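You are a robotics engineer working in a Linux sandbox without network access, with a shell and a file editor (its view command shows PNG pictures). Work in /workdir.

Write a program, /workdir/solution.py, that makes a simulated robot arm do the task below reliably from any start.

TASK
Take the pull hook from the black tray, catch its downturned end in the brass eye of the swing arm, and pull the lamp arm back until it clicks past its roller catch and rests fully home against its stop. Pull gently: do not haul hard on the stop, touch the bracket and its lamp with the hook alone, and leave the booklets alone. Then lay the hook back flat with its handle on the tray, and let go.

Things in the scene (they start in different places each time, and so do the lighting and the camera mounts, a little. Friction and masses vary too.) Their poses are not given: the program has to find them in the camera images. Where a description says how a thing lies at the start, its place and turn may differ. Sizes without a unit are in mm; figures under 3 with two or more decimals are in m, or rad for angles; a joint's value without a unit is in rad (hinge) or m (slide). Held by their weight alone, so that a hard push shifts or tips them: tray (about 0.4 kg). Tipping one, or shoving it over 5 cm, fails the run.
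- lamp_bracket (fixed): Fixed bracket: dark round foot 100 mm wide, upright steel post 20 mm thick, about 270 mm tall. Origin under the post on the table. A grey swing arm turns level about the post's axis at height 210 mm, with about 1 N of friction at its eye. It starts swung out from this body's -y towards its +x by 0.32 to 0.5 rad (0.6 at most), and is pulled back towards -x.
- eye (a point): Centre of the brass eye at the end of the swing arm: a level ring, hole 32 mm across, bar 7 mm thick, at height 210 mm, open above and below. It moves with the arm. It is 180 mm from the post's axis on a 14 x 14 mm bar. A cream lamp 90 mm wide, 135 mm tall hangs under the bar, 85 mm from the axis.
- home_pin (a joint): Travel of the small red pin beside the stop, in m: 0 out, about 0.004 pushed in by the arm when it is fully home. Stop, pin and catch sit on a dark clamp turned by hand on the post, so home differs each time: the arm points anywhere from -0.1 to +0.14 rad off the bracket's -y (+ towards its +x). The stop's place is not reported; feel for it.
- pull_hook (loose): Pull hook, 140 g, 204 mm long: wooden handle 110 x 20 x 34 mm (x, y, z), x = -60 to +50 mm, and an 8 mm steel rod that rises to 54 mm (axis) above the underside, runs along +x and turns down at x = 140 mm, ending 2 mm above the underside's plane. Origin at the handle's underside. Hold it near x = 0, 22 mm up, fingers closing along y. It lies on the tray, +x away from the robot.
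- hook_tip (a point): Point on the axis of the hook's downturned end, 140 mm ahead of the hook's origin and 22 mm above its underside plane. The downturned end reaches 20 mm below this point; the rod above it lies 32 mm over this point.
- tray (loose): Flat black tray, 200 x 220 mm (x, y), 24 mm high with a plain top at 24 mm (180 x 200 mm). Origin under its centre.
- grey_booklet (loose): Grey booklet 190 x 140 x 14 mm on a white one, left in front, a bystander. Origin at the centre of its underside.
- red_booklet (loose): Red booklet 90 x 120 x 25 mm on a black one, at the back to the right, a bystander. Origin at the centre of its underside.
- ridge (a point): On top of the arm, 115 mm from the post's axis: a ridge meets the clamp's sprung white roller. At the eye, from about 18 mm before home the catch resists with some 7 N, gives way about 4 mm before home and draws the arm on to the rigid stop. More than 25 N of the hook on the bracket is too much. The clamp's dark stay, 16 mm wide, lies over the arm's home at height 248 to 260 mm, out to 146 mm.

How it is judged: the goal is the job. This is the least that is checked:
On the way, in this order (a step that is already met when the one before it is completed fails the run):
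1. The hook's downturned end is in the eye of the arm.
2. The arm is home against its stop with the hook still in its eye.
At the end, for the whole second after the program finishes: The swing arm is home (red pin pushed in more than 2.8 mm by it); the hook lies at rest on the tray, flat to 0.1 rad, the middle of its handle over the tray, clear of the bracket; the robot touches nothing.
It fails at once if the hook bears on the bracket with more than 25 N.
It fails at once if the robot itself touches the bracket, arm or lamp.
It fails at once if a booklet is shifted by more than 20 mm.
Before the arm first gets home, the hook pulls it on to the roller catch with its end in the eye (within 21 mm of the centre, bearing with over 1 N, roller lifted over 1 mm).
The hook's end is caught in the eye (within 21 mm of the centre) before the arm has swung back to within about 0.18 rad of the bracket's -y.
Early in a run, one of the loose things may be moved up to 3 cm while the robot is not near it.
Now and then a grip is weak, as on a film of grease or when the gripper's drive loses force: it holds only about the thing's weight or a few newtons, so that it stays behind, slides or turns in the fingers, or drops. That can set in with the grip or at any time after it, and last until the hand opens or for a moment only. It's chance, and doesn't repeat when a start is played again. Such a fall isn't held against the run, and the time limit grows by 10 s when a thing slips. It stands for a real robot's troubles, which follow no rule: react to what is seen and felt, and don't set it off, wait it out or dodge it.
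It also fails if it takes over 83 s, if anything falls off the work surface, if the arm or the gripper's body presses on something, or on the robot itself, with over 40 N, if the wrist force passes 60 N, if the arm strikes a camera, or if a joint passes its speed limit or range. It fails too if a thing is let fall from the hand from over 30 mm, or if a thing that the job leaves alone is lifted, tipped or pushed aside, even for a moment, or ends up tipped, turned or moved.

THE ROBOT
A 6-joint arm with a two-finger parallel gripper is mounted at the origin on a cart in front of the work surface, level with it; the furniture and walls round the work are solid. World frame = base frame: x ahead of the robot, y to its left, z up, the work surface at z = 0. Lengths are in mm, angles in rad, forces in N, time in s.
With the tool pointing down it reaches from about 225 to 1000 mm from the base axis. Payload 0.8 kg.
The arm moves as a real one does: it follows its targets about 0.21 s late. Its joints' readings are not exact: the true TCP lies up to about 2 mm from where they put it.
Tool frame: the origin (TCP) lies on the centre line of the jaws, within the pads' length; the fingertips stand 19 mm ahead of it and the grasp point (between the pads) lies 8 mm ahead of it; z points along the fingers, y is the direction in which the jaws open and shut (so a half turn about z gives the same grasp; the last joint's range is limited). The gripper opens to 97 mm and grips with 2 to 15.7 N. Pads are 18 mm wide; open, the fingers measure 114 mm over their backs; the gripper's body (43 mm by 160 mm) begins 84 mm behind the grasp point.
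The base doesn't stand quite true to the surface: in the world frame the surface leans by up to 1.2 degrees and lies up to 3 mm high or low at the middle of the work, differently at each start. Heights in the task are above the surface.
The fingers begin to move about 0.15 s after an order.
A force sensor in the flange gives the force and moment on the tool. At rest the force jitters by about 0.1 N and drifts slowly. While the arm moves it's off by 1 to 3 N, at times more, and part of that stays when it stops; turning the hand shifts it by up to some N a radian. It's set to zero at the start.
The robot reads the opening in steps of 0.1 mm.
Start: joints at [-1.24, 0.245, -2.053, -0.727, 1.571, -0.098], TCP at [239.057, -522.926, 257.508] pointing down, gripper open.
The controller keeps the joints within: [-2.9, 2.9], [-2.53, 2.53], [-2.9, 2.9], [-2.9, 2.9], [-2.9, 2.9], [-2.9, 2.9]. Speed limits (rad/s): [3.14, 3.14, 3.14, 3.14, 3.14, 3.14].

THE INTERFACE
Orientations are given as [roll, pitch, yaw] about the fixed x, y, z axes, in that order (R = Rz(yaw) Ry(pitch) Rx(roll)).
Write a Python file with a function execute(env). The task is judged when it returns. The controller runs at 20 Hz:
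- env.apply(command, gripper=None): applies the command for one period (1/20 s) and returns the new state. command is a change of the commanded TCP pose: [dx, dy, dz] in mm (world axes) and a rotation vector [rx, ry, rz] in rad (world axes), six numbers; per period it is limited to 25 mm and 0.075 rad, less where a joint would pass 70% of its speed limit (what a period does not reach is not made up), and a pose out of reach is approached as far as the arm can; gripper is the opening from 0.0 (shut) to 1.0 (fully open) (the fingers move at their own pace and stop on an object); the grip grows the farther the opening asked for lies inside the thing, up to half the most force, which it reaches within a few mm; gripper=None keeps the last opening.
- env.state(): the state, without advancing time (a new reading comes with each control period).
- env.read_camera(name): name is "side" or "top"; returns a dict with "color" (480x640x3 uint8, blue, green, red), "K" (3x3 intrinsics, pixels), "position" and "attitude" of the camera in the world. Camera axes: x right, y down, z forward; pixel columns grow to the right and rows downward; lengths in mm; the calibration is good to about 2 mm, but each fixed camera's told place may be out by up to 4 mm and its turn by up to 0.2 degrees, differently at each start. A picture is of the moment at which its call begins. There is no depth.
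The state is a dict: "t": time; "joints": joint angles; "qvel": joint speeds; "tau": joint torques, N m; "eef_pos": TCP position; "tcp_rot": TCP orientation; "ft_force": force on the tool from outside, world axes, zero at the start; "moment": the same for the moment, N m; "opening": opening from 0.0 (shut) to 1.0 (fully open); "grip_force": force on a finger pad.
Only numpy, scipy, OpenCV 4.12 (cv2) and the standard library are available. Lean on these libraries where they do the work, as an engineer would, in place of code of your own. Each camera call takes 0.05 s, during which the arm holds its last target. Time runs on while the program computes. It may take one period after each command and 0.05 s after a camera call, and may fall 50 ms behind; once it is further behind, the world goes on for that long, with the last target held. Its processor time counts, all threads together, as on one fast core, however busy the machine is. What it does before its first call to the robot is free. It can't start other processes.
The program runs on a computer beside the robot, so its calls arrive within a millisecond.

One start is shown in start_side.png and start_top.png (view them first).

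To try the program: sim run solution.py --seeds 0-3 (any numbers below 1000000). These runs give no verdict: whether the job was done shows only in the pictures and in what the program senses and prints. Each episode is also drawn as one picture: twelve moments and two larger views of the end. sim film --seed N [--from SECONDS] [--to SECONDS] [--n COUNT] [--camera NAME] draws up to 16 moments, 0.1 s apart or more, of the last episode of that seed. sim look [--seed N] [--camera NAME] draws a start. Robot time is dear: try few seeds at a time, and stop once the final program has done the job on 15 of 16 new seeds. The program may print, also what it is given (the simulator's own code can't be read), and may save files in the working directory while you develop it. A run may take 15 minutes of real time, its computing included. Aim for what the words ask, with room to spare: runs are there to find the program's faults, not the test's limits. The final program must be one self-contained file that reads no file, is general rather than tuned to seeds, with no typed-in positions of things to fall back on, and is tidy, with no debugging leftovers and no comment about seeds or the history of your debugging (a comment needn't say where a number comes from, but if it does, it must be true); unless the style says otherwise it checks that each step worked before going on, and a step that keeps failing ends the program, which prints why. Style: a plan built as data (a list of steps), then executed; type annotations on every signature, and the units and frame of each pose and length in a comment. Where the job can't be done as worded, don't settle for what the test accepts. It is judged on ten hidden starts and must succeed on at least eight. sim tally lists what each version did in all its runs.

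View /workdir/start_side.png

View /workdir/start_top.png

```bash
cd /workdir; ls -la; sim --help; sim run --help; sim look --help; sim film --help; nproc; python3 -V
```

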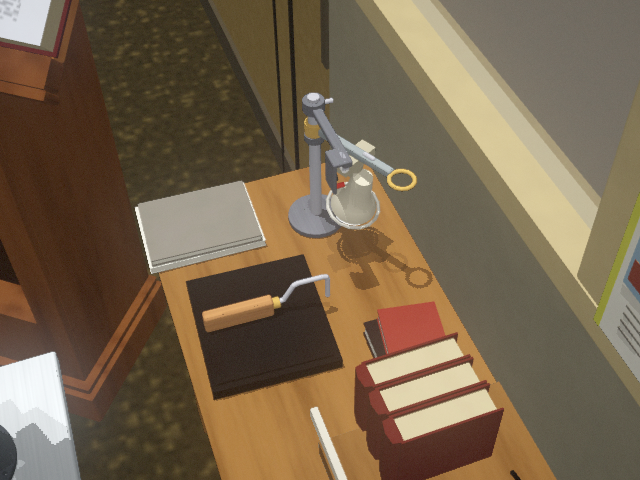

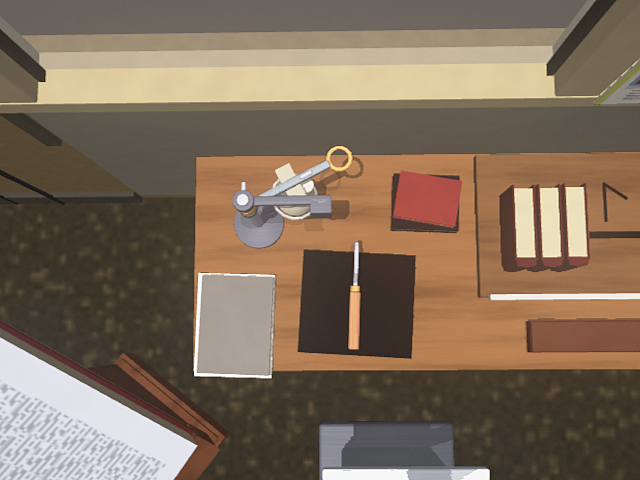

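```text
total 860
drwxr-xr-x  3 agent agent   4096 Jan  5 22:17 .
drwxr-xr-x 23 root  root    4096 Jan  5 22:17 ..
drwxr-xr-x  2 agent agent   4096 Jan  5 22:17 pics
-rw-r--r--  1 agent agent 458965 Jan  1  1970 start_side.png
-rw-r--r--  1 agent agent 404940 Jan  1  1970 start_top.png
usage: sim [-h] {run,look,film,tally} ...

positional arguments:
  {run,look,film,tally}

options:
  -h, --help            show this help message and exit
usage: sim run [-h] [--seeds SEEDS] [--film] program

positional arguments:
  program

options:
  -h, --help     show this help message and exit
  --seeds SEEDS
  --film
usage: sim look [-h] [--seed SEED] [--camera CAMERA]

options:
  -h, --help       show this help message and exit
  --seed SEED
  --camera CAMERA
usage: sim film [-h] [--seed SEED] [--from START] [--to STOP] [--n N]
                [--camera CAMERA]

options:
  -h, --help       show this help message and exit
  --seed SEED
  --from START
  --to STOP
  --n N
  --camera CAMERA
4
Python 3.13.15
```

```bash
cd /workdir; mkdir -p d; cat > grab.py <<'E'
import pickle, time, numpy as np
def execute(env):
    s=env.state(); print(s)
    d={n:env.read_camera(n) for n in("side","top")}
    for n in d: print(n,{k:v for k,v in d[n].items() if k!='color'})
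    pickle.dump(d,open('d/g_%d.pkl'%int(time.time()*1000),'wb'))
E
time sim run grab.py --seeds 0-3; for i in 4 5; do sim look --seed $i; done; ls pics d; sim tally
```

```text
seed 0: ran (1.4 s)
  peaks (forces smoothed over 0.04 s; joint_speed as a share of its limit): {'wrist_N': 0.01, 'joint_speed': 0.0}
  printed:
    {'t': 0.0, 'joints': array([-1.24039905,  0.24578818, -2.05319884, -0.72615712,  1.57080154,
           -0.0984102 ]), 'qvel': array([ 3.28638946e-04, -2.32177853e-04, -8.73556078e-04,  9.10521558e-05,
           -8.30335209e-04,  2.89566060e-05]), 'tau': array([-6.85691814e-02, -1.82536326e+01,  1.01291194e+01, -1.50276320e+00,
           -2.31757588e-03,  3.02960254e-03]), 'eef_pos': array([ 238.90845331, -522.49041667,  256.7460634 ]), 'tcp_rot': array([-3.14138767e+00,  2.02322206e-03, -1.14198865e+00]), 'ft_force': array([0., 0., 0.]), 'moment': array([-8.50271696e-05, -1.19635944e-03,  7.23690267e-04]), 'grip_force': 0.0, 'opening': 0.9995443247721624}
    side {'K': array([[864.57657382,   0.        , 320.61680226],
           [  0.        , 864.57657382, 227.42347942],
           [  0.        ,   0.        ,   1.        ]]), 'position': array([ 257.6290918 , -734.41640918, 1088.51957319]), 'attitude': array([-2.37252137,  0.02040157, -0.35006663])}
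    top {'K': array([[746.96707057,   0.        , 319.92385455],
           [  0.        , 746.96707057, 240.72950967],
           [  0.        ,   0.        ,   1.        ]]), 'position': array([ 433.43257776,  141.63401612, 1454.78081287]), 'attitude': array([-3.03800058,  0.0091142 , -1.56671322])}
seed 1: ran (1.4 s)
  peaks (forces smoothed over 0.04 s; joint_speed as a share of its limit): {'wrist_N': 0.02, 'joint_speed': 0.0}
  printed:
    {'t': 0.0, 'joints': array([-1.24041305,  0.24579631, -2.05320053, -0.72616247,  1.57078633,
           -0.09839731]), 'qvel': array([-7.76405768e-05,  2.15377787e-04, -2.86086628e-04,  1.04463528e-03,
            1.49417816e-03,  1.20615684e-03]), 'tau': array([ 2.17825149e-01, -1.83925417e+01,  1.00763794e+01, -1.49846209e+00,
            1.74135672e-02,  7.02220718e-03]), 'eef_pos': array([ 238.89848244, -522.49502534,  256.74143674]), 'tcp_rot': array([-3.14140239e+00,  2.02917322e-03, -1.14201554e+00]), 'ft_force': array([0., 0., 0.]), 'moment': array([0.01386649, 0.00924379, 0.00522504]), 'grip_force': 0.0, 'opening': 0.9995443247721624}
    side {'K': array([[864.57657382,   0.        , 320.61680226],
           [  0.        , 864.57657382, 227.42347942],
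           [  0.        ,   0.        ,   1.        ]]), 'position': array([ 293.35425336, -715.81729123, 1123.72877892]), 'attitude': array([-2.41938249,  0.02263726, -0.32815837])}
    top {'K': array([[746.96707057,   0.        , 319.92385455],
           [  0.        , 746.96707057, 240.72950967],
           [  0.        ,   0.        ,   1.        ]]), 'position': array([ 459.19065112,  147.97039376, 1450.77754221]), 'attitude': array([-3.07889706, -0.00784637, -1.59001311])}
seed 2: ran (1.4 s)
  peaks (forces smoothed over 0.04 s; joint_speed as a share of its limit): {'wrist_N': 0.01, 'joint_speed': 0.0}
  printed:
    {'t': 0.0, 'joints': array([-1.24038304,  0.24579188, -2.05320392, -0.7261564 ,  1.5708016 ,
           -0.09839357]), 'qvel': array([-0.00039213, -0.00070673,  0.00094714, -0.00081682,  0.00089394,
           -0.00061632]), 'tau': array([-1.38277869e-01, -1.34829111e+01,  1.01417030e+01, -1.50360327e+00,
           -4.04350311e-03, -5.45085639e-03]), 'eef_pos': array([ 238.91603124, -522.48426424,  256.74154135]), 'tcp_rot': array([-3.14138671e+00,  2.03267729e-03, -1.14198926e+00]), 'ft_force': array([0., 0., 0.]), 'moment': array([-0.00021287,  0.0020145 ,  0.00151912]), 'grip_force': 0.0, 'opening': 0.9995443247721624}
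    side {'K': array([[864.57657382,   0.        , 320.61680226],
           [  0.        , 864.57657382, 227.42347942],
           [  0.        ,   0.        ,   1.        ]]), 'position': array([ 275.4087377 , -738.68122654, 1099.40998335]), 'attitude': array([-2.35814238,  0.01420804, -0.33316097])}
    top {'K': array([[746.96707057,   0.        , 319.92385455],
           [  0.        , 746.96707057, 240.72950967],
           [  0.        ,   0.        ,   1.        ]]), 'position': array([ 414.50557384,  119.34483786, 1474.45439519]), 'attitude': array([-3.03890337,  0.01918169, -1.59978082])}
seed 3: ran (1.4 s)
  peaks (forces smoothed over 0.04 s; joint_speed as a share of its limit): {'wrist_N': 0.02, 'joint_speed': 0.0}
  printed:
    {'t': 0.0, 'joints': array([-1.24037936,  0.24579904, -2.05320194, -0.72615521,  1.57082344,
           -0.09840011]), 'qvel': array([-3.52812799e-05,  7.38203458e-04,  1.79623036e-04,  1.68783490e-04,
           -5.81557331e-04,  1.27832644e-04]), 'tau': array([-2.74679058e-01, -1.85241876e+01,  1.00366793e+01, -1.48934006e+00,
           -8.26141254e-03, -1.04474684e-03]), 'eef_pos': array([ 238.92217371, -522.4827548 ,  256.73816951]), 'tcp_rot': array([-3.14136433e+00,  2.03686867e-03, -1.14197904e+00]), 'ft_force': array([0., 0., 0.]), 'moment': array([-0.01091631,  0.0017098 ,  0.00832178]), 'grip_force': 0.0, 'opening': 0.9995443247721624}
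    side {'K': array([[864.57657382,   0.        , 320.61680226],
           [  0.        , 864.57657382, 227.42347942],
           [  0.        ,   0.        ,   1.        ]]), 'position': array([ 235.02199683, -733.02914681, 1095.83362813]), 'attitude': array([-2.37117043, -0.03726817, -0.31798227])}
    top {'K': array([[746.96707057,   0.        , 319.92385455],
           [  0.        , 746.96707057, 240.72950967],
           [  0.        ,   0.        ,   1.        ]]), 'position': array([ 406.02292823,  130.80740297, 1465.87156173]), 'attitude': array([-3.03506079,  0.010748  , -1.58320214])}
4 run
picture: /workdir/pics/look_1.png
picture: /workdir/pics/look_2.png
d:
g_1799187607889.pkl
g_1799187607918.pkl
g_1799187607997.pkl
g_1799187608031.pkl

pics:
look_1.png
look_2.png
version 1, grab.py: 4 runs, on seeds 0-3; peak wrist force 0 N, highest fall 0 mm, largest shift of a thing to be left alone 0 mm
The program as it stands hasn't run.

real	0m4.509s
user	0m0.025s
sys	0m0.008s
```

```bash
cd /workdir; rm d/*; cat > grab.py <<'E'
import pickle
def execute(env):
    d={n:env.read_camera(n) for n in("side","top")}
    k='%.3f'%d['top']['position'][0]; print('KEY',k)
    pickle.dump(d,open('d/g_%s.pkl'%k,'wb'))
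E
sim run grab.py --seeds 0-19 | awk '/^seed/{s=$2;sub(":","",s)} /KEY/{print "mv d/g_"$2".pkl d/s"s".pkl"}' | sh; ls d
cat > mont.py <<'E'
import pickle,cv2,numpy as np
for n,box in(('top',(150,90,490,400)),('side',(130,50,490,430))):
    ims=[pickle.load(open(f'd/s{i}.pkl','rb'))[n]['color'][box[1]:box[3],box[0]:box[2]] for i in range(20)]
    cv2.imwrite(f'm_{n}.png',np.vstack([np.hstack(ims[i*5:i*5+5]) for i in range(4)]))
d=pickle.load(open('d/s0.pkl','rb'))
cv2.imwrite('z_top.png',cv2.resize(d['top']['color'][120:380,200:460],None,fx=4,fy=4,interpolation=cv2.INTER_CUBIC))
cv2.imwrite('z_side.png',cv2.resize(d['side']['color'][70:410,160:460],None,fx=4,fy=4,interpolation=cv2.INTER_CUBIC))
E
python3 mont.py
```

View /workdir/m_top.png

View /workdir/m_side.png

View /workdir/z_top.png

View /workdir/z_side.png

```text
s0.pkl
s1.pkl
s10.pkl
s11.pkl
s12.pkl
s13.pkl
s14.pkl
s15.pkl
s16.pkl
s17.pkl
s18.pkl
s19.pkl
s2.pkl
s3.pkl
s4.pkl
s5.pkl
s6.pkl
s7.pkl
s8.pkl
s9.pkl
```

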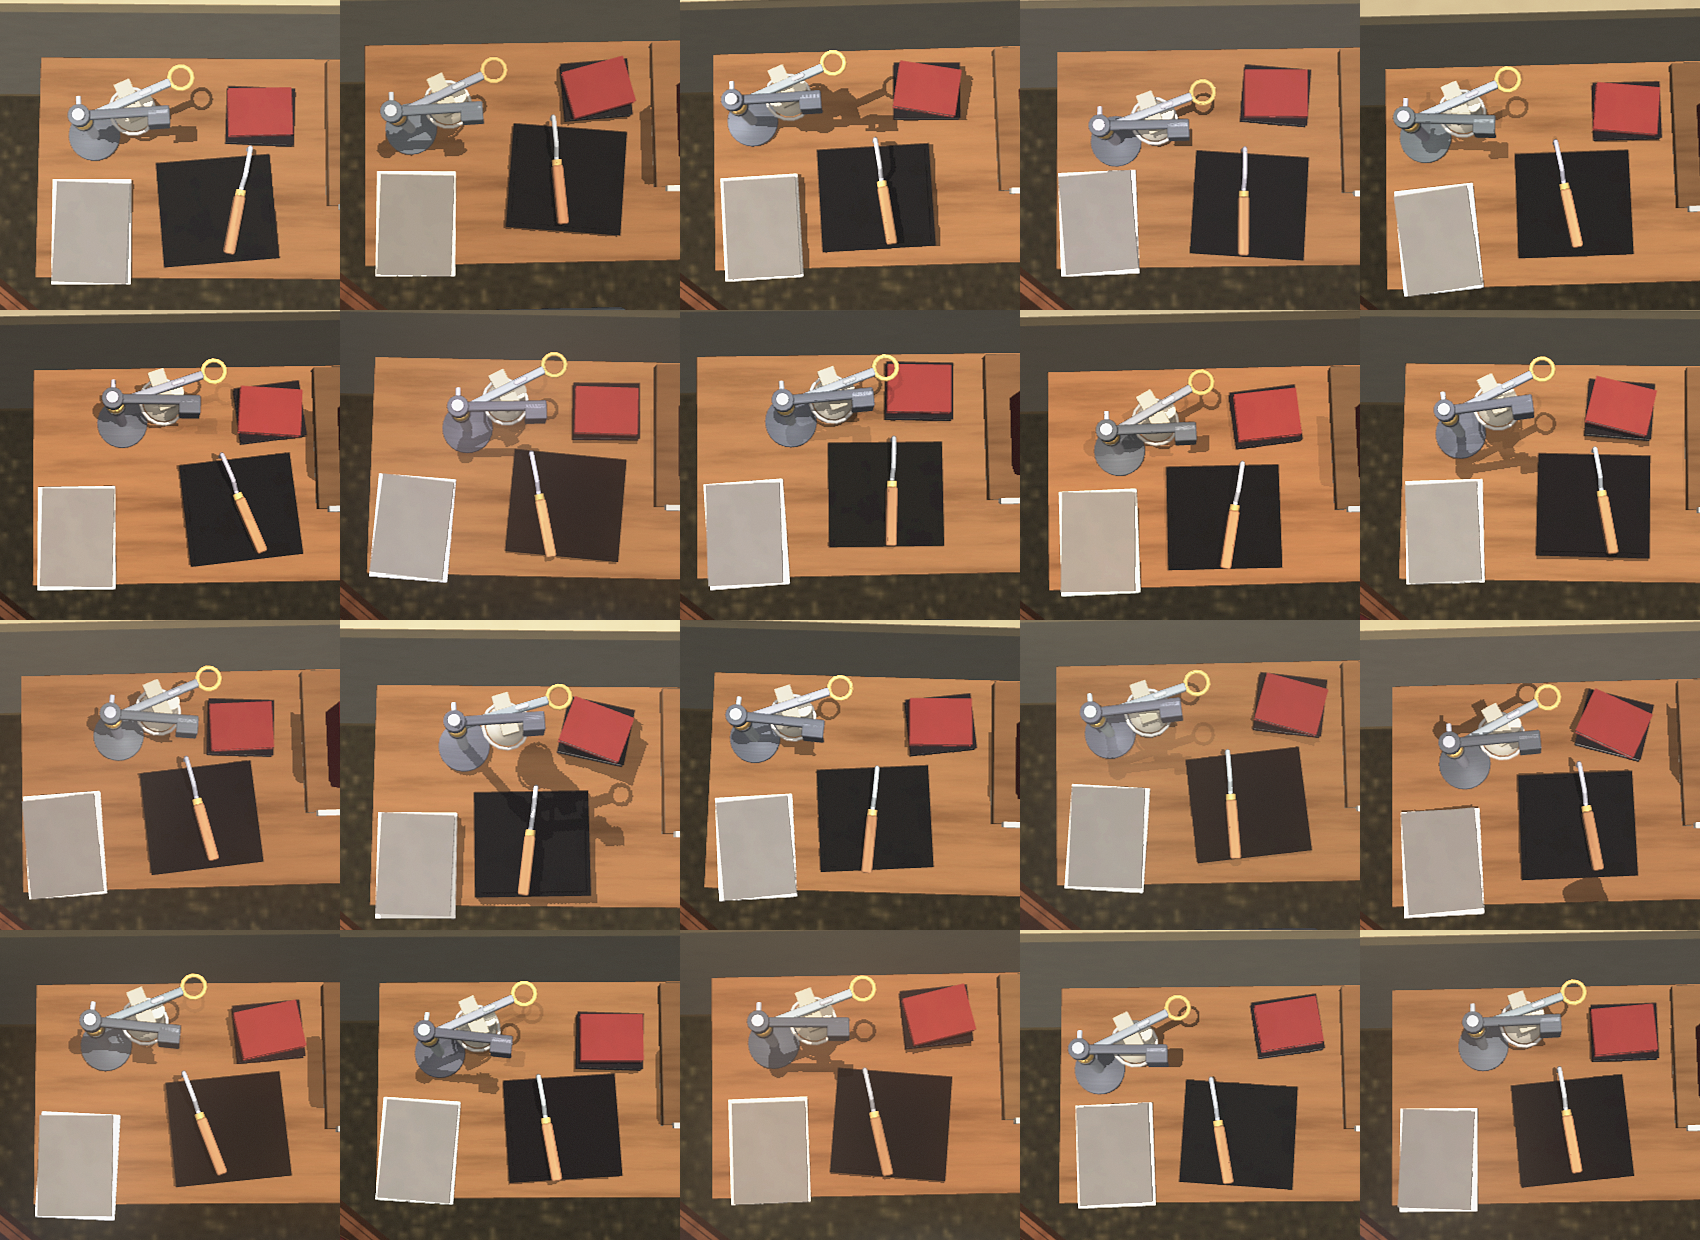

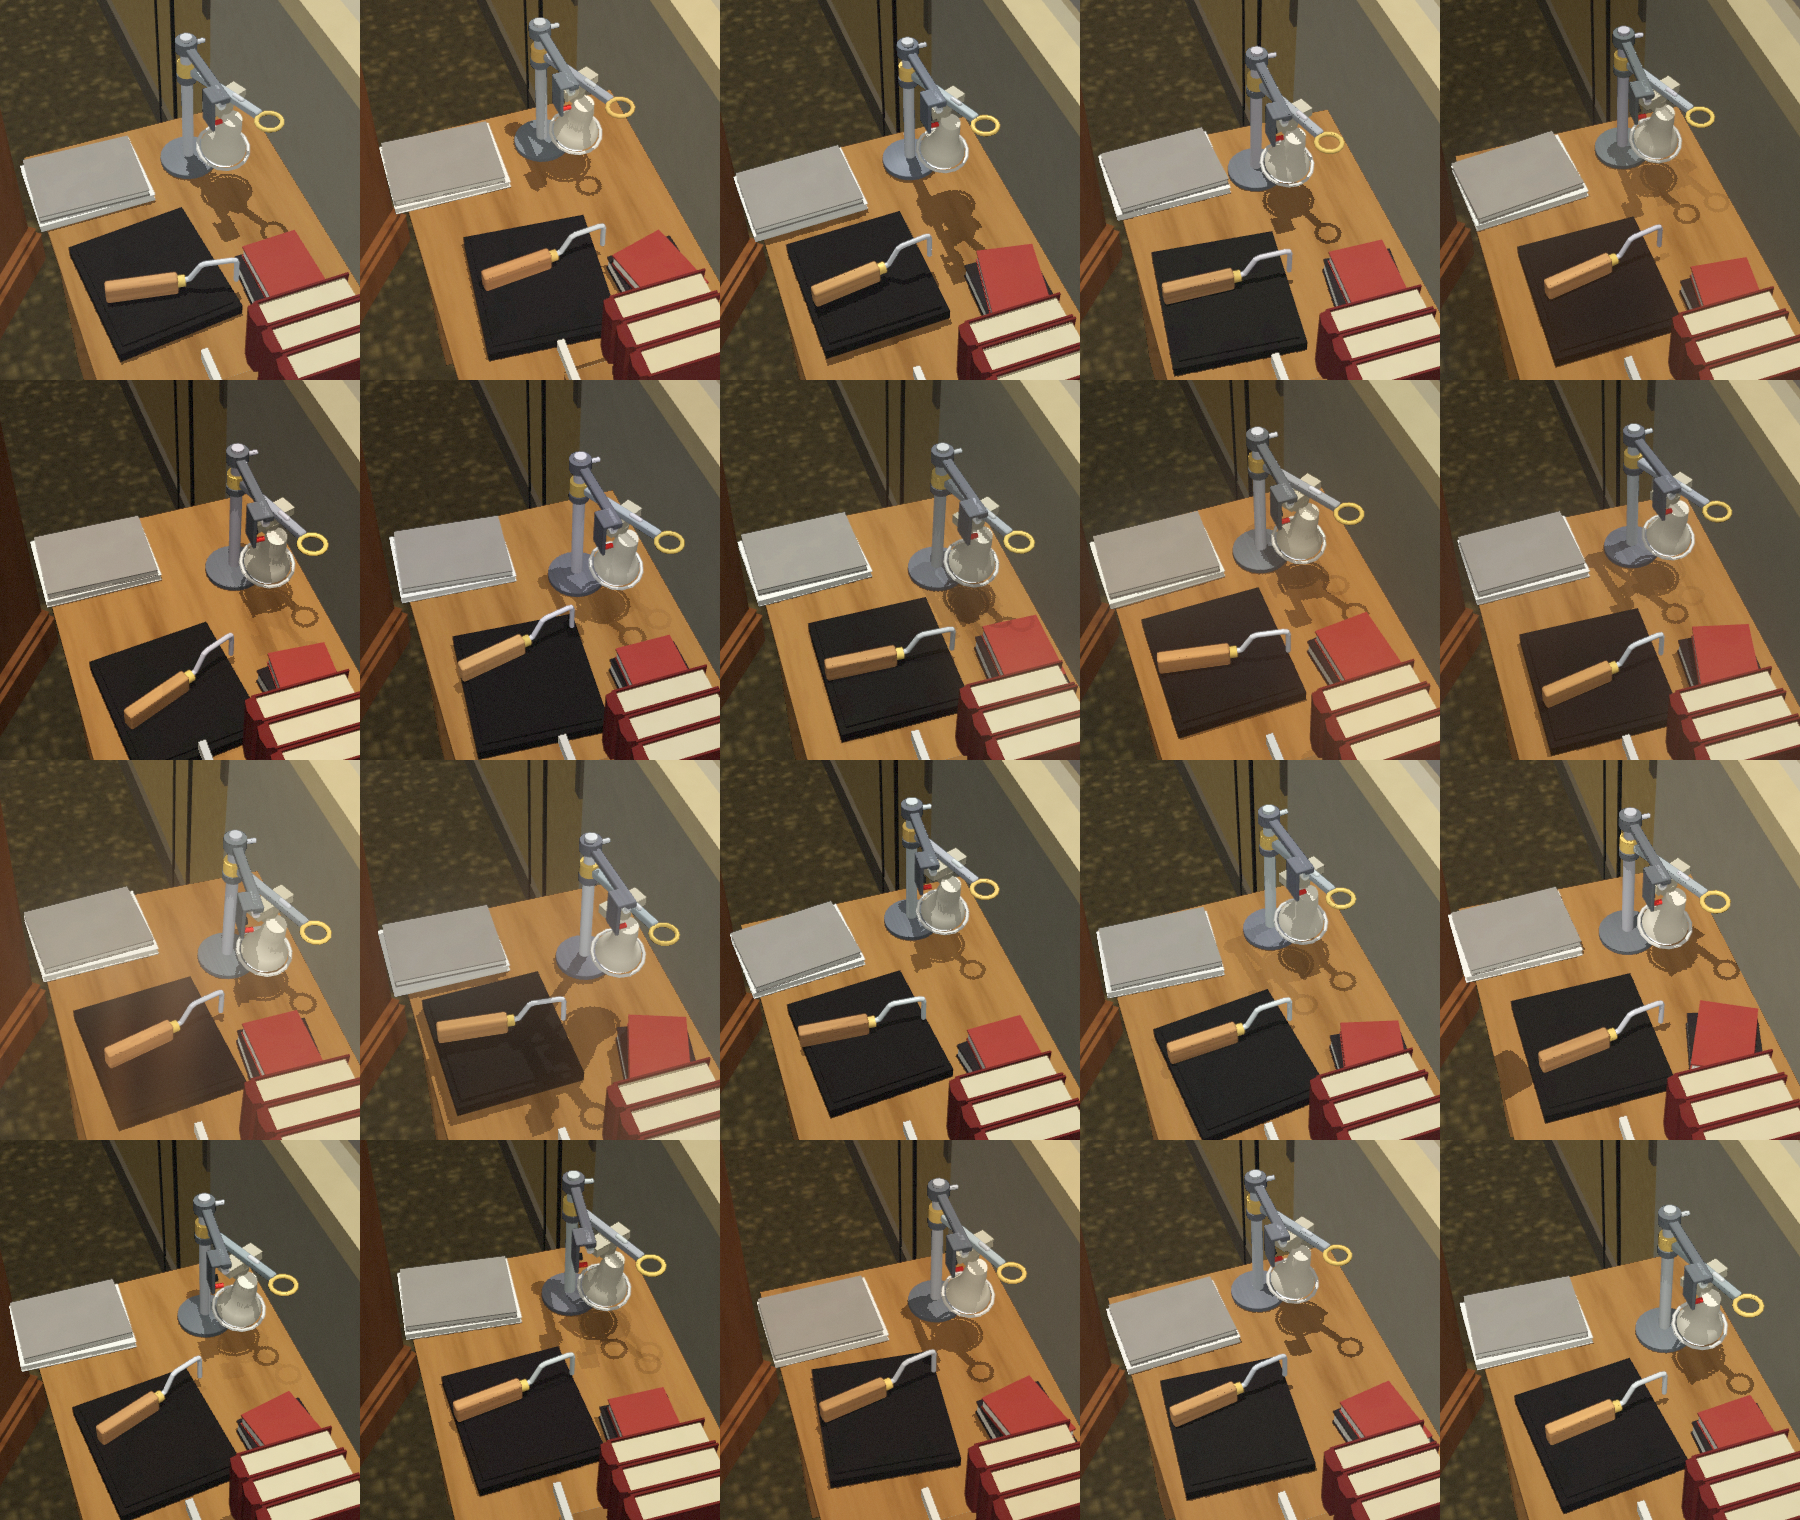

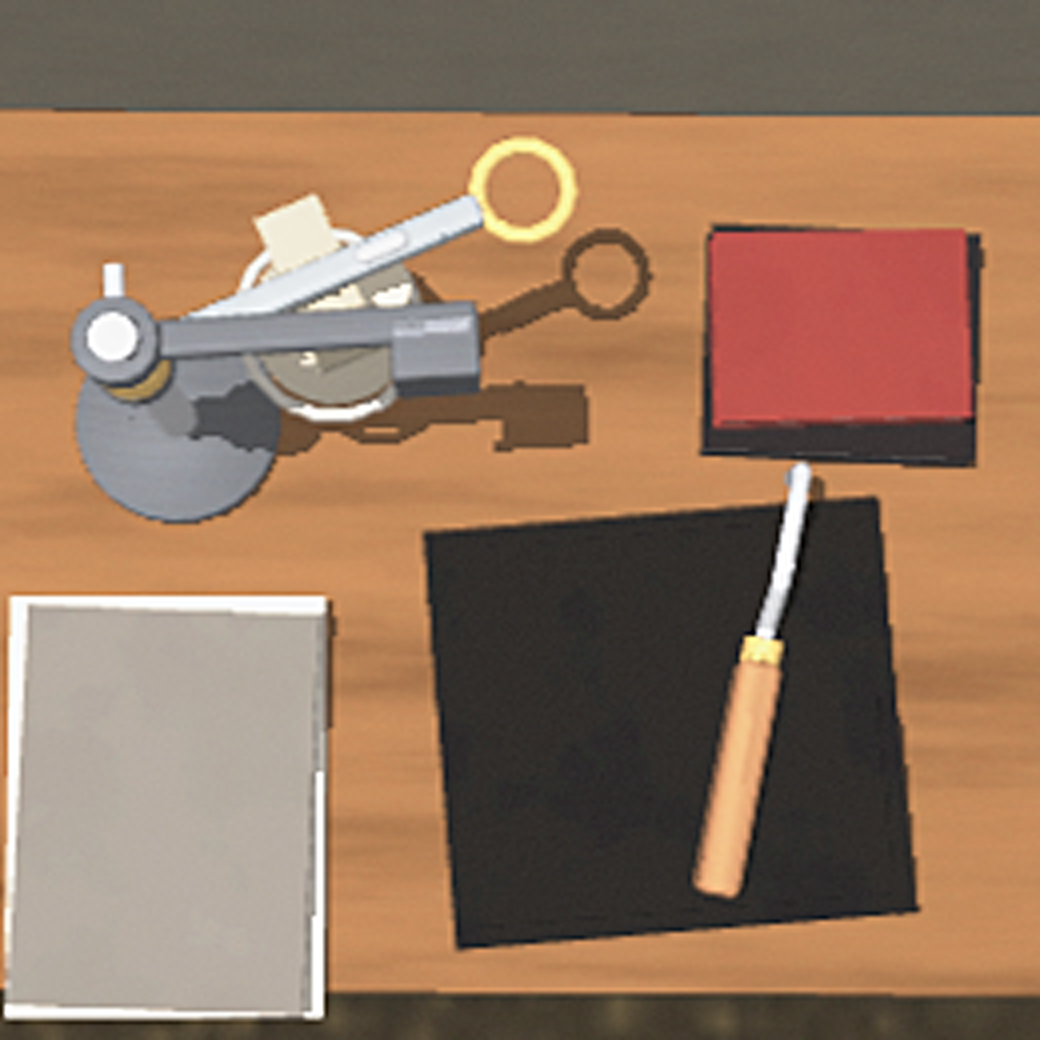

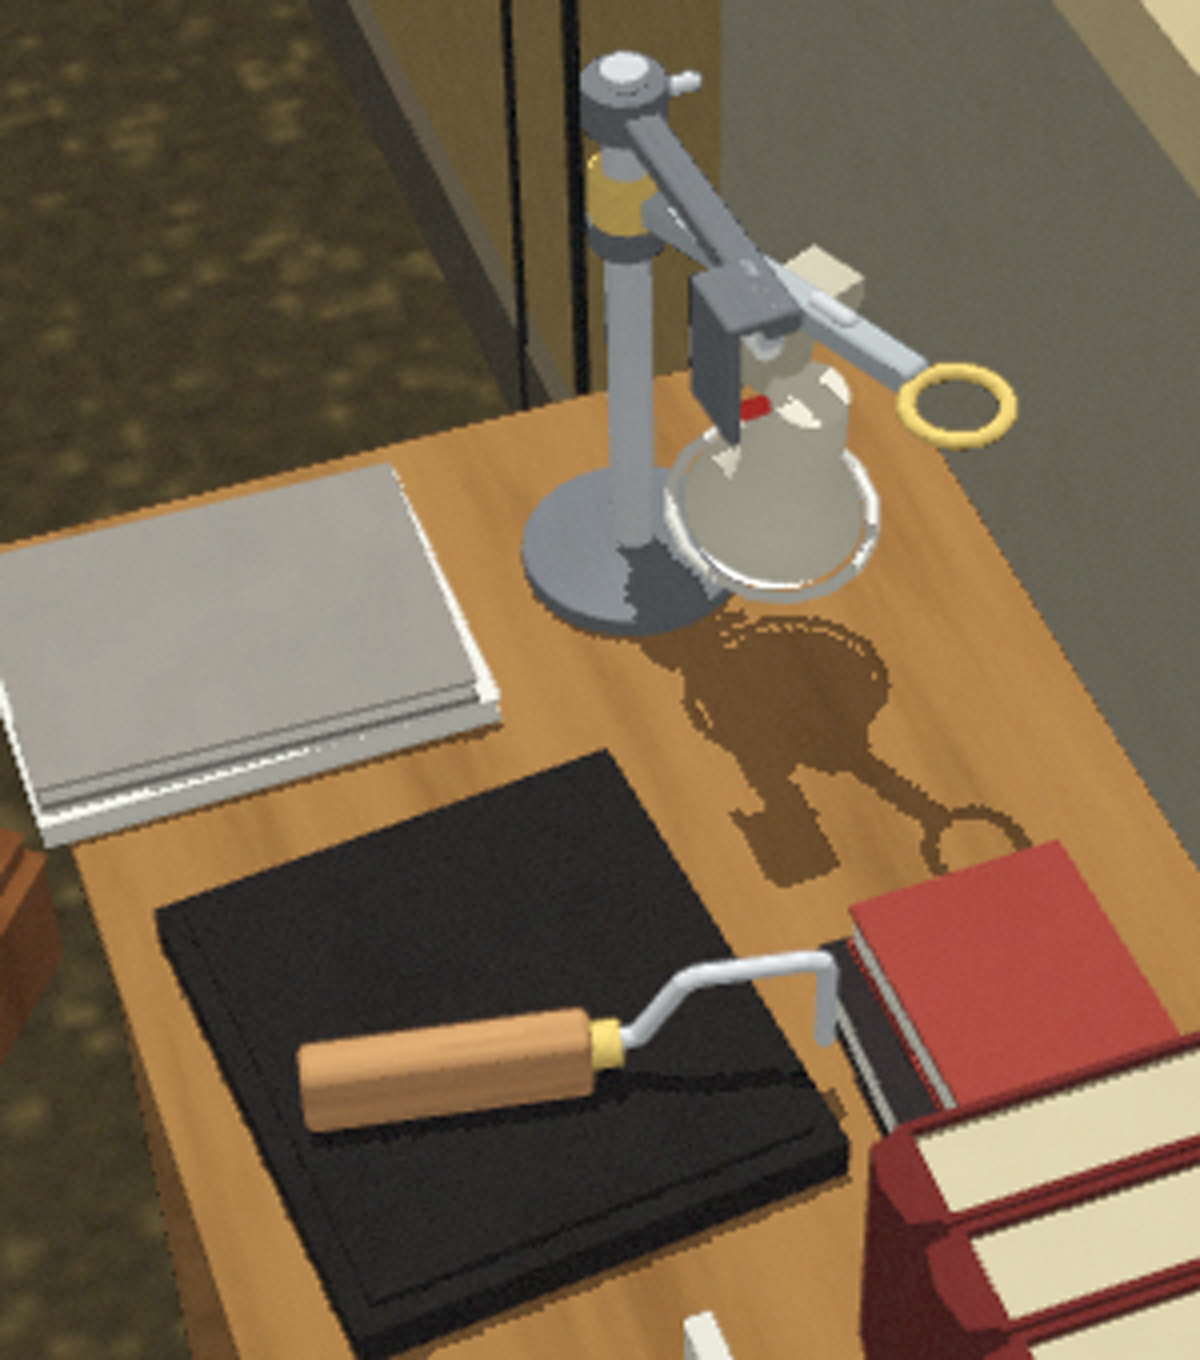

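```bash
cd /workdir; cat > p0.py <<'E'
import pickle,cv2,numpy as np
from scipy.spatial.transform import Rotation as Rot
class V:
    def __init__(s,d):
        s.img=d['color'];s.K=d['K'];s.p=np.array(d['position']);s.R=Rot.from_euler('xyz',d['attitude']).as_matrix()
        f=s.img.astype(np.float32);b,g,r=cv2.split(f)
        s.brass=np.clip(g-.5*(r+b)-8,0,30)/30; s.grey=f.mean(2); s.b=b
        st=np.clip(b-1.0*np.maximum(r-b,0),0,255)
        s.steel=cv2.morphologyEx(st,cv2.MORPH_TOPHAT,cv2.getStructuringElement(cv2.MORPH_ELLIPSE,(11,11)))
    def proj(s,P):
        c=(P-s.p)@s.R@s.K.T; return c[...,:2]/c[...,2:]
    def ray(s,uv): 
        d=s.R@np.linalg.solve(s.K,[uv[0],uv[1],1]);return d/np.linalg.norm(d)
    def rect(s,m,z,x0=250,y0=-200,n=(600,750)):
        H=s.K@s.R.T@np.array([[1,0,x0-s.p[0]],[0,1,y0-s.p[1]],[0,0,z-s.p[2]]])
        return cv2.warpPerspective(m,H,n,flags=cv2.INTER_LINEAR|cv2.WARP_INVERSE_MAP)
def eye(v):
    r=np.hypot(*np.mgrid[-30:31,-30:31]);t=np.exp(-((r-19.5)/3.5)**2).astype(np.float32);t-=t.mean();t/=t[t>0].sum()
    c=cv2.filter2D(v.rect(v.brass,210),-1,t);_,m,_,l=cv2.minMaxLoc(c)
    cv2.circle(c,l,45,0,-1)
    return np.array([l[0]+250,l[1]-200,210.]),m,c.max()
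def tri(vs,Ps):
    A=0;b=0
    for v,P in zip(vs,Ps):
        d=P-v.p;d/=np.linalg.norm(d);M=np.eye(3)-np.outer(d,d);A=A+M;b=b+M@v.p
    X=np.linalg.solve(A,b);return X,np.linalg.norm(M@(X-v.p))*2
def handle(v):
    b,g,r=cv2.split(v.img.astype(np.float32))
    im=v.rect(r,55);best=(0,)
    for a in np.arange(-.6,.6,.02):
        y,x=np.mgrid[-70:71,-70:71];u=x*np.cos(a)+y*np.sin(a);w=-x*np.sin(a)+y*np.cos(a)
        i=(abs(u)<61)&(abs(w)<10);o=(abs(u)<66)&(abs(w)<22)&~i
        c=cv2.filter2D(im[100:450,50:350],-1,(i/i.sum()-o/o.sum()).astype(np.float32));_,m,_,l=cv2.minMaxLoc(c)
        if m>best[0]:best=(m,l[0]+300-np.cos(a),l[1]-100-np.sin(a),a)
    return best
if __name__=='__main__':
  out=[]
  for i in range(20):
    d=pickle.load(open(f'd/s{i}.pkl','rb'));t,s=V(d['top']),V(d['side'])
    a,b=eye(t),eye(s);h=handle(t)
    print(i,a[0],np.round(a[1:],2),b[0]-a[0],np.round(b[1:],2),*[np.round(x,1) for x in tri((t,s),(a[0],b[0]))],np.round(h,2))
    if i<8:
        z,x=np.mgrid[80:-20:-.25,-80:160:.25];P=np.stack([h[1]+x*np.cos(h[3]),h[2]+x*np.sin(h[3]),z+24],-1)
        uv=s.proj(P).astype(np.float32);im=cv2.remap(s.img,uv[...,0],uv[...,1],cv2.INTER_CUBIC)
        pts=np.array([(-60,22),(50,22),(56,22),(64,22),(88,54),(140,54),(140,2)]);q=np.c_[(pts[:,0]+80)*4,(80-pts[:,1])*4]
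        cv2.polylines(im,[q],False,(0,0,255));[cv2.circle(im,tuple(map(int,k)),3,(255,0,0)) for k in q];out.append(im)
  cv2.imwrite('o.png',np.vstack([np.hstack(out[k:k+2]) for k in range(0,8,2)]))
E
python3 p0.py
```

View /workdir/o.png

```text
0 [689. 136. 210.] [0.78 0.1 ] [-6.  4.  0.] [0.68 0.13] [685.1 136.9 212.9] 6.7 [ 1.6908e+02  4.4702e+02  3.4200e+01 -2.0000e-01]
1 [674. 162. 210.] [0.5  0.09] [ 4. -9.  0.] [0.48 0.07] [678.5 161.3 201.5] 6.1 [1.6477e+02 4.6900e+02 4.3920e+01 8.0000e-02]
2 [700. 166. 210.] [0.77 0.09] [-1.  7.  0.] [0.7  0.13] [697.2 166.1 216.7] 2.6 [1.7949e+02 4.4301e+02 7.6860e+01 1.4000e-01]
3 [642. 120. 210.] [0.66 0.08] [0. 0. 0.] [0.62 0.11] [642. 120. 210.] 0.0 [ 1.6094e+02  4.2200e+02  4.6020e+01 -2.0000e-02]
4 [694. 169. 210.] [0.77 0.1 ] [ 3. -1.  0.] [0.72 0.1 ] [695.6 168.6 209.5] 3.1 [1.8085e+02 4.6402e+02 6.0820e+01 1.8000e-01]
5 [707.  59. 210.] [0.78 0.1 ] [1. 1. 0.] [0.84 0.11] [707.1  59.  211.1] 0.7 [ 1.7748e+02  4.4907e+02 -1.0370e+01  3.8000e-01]
6 [714.  61. 210.] [0.66 0.09] [3. 5. 0.] [0.66 0.09] [713.5  61.1 215.7] 1.5 [1.5529e+02 4.3802e+02 6.4780e+01 2.2000e-01]
7 [697.  57. 210.] [0.8 0.1] [-3.  4.  0.] [0.77 0.16] [694.4  57.8 213.3] 3.9 [ 1.6409e+02  4.5700e+02  4.2040e+01 -4.0000e-02]
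8 [692. 113. 210.] [0.72 0.13] [ 1. -5.  0.] [0.65 0.1 ] [694.1 112.6 205. ] 2.1 [ 1.7482e+02  4.3002e+02  6.1180e+01 -1.8000e-01]
9 [714. 140. 210.] [0.74 0.1 ] [-10.   0.   0.] [0.65 0.21] [709.5 141.1 208.8] 9.5 [1.7424e+02 4.5602e+02 1.1820e+01 1.8000e-01]
10 [709.  51. 210.] [0.75 0.1 ] [-1.  4.  0.] [0.74 0.13] [707.2  51.5 213.9] 2.0 [1.6493e+02 4.5003e+02 5.6760e+01 2.4000e-01]
11 [691.  66. 210.] [0.71 0.09] [7. 4. 0.] [0.62 0.11] [692.5  65.6 215.1] 5.5 [ 1.7643e+02  4.1401e+02  1.1412e+02 -1.2000e-01]
12 [694. 159. 210.] [0.73 0.08] [-4.  3.  0.] [0.64 0.28] [691.2 159.5 212.5] 4.5 [ 1.5568e+02  4.3900e+02  9.6080e+01 -8.0000e-02]
13 [690. 133. 210.] [0.74 0.09] [-4.  0.  0.] [0.74 0.15] [688.2 133.5 209.4] 3.8 [1.5601e+02 4.4900e+02 7.1940e+01 6.0000e-02]
14 [686. 115. 210.] [0.73 0.09] [ 0. -5.  0.] [0.74 0.15] [687.8 114.7 204.8] 1.1 [1.6251e+02 4.5401e+02 3.4840e+01 1.6000e-01]
15 [707. 105. 210.] [0.74 0.09] [-2. -4.  0.] [0.77 0.16] [707.5 105.1 205.8] 1.0 [1.5620e+02 4.4706e+02 7.5650e+01 3.6000e-01]
16 [695. 123. 210.] [0.81 0.11] [3. 3. 0.] [0.83 0.14] [695.3 122.8 213.4] 2.2 [1.7616e+02 4.3102e+02 6.8820e+01 1.8000e-01]
17 [691. 119. 210.] [0.73 0.12] [ 0. -4.  0.] [0.59 0.12] [692.3 118.8 206.1] 1.0 [1.4752e+02 4.3402e+02 9.0800e+01 2.0000e-01]
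18 [676. 175. 210.] [0.74 0.1 ] [0. 6. 0.] [0.69 0.19] [673.9 174.9 216.1] 1.4 [1.7059e+02 4.3401e+02 9.5840e+01 1.6000e-01]
19 [706.  61. 210.] [0.73 0.08] [-1. -2.  0.] [0.75 0.11] [706.3  61.  207.8] 0.4 [1.7265e+02 4.5501e+02 6.4840e+01 1.6000e-01]
```

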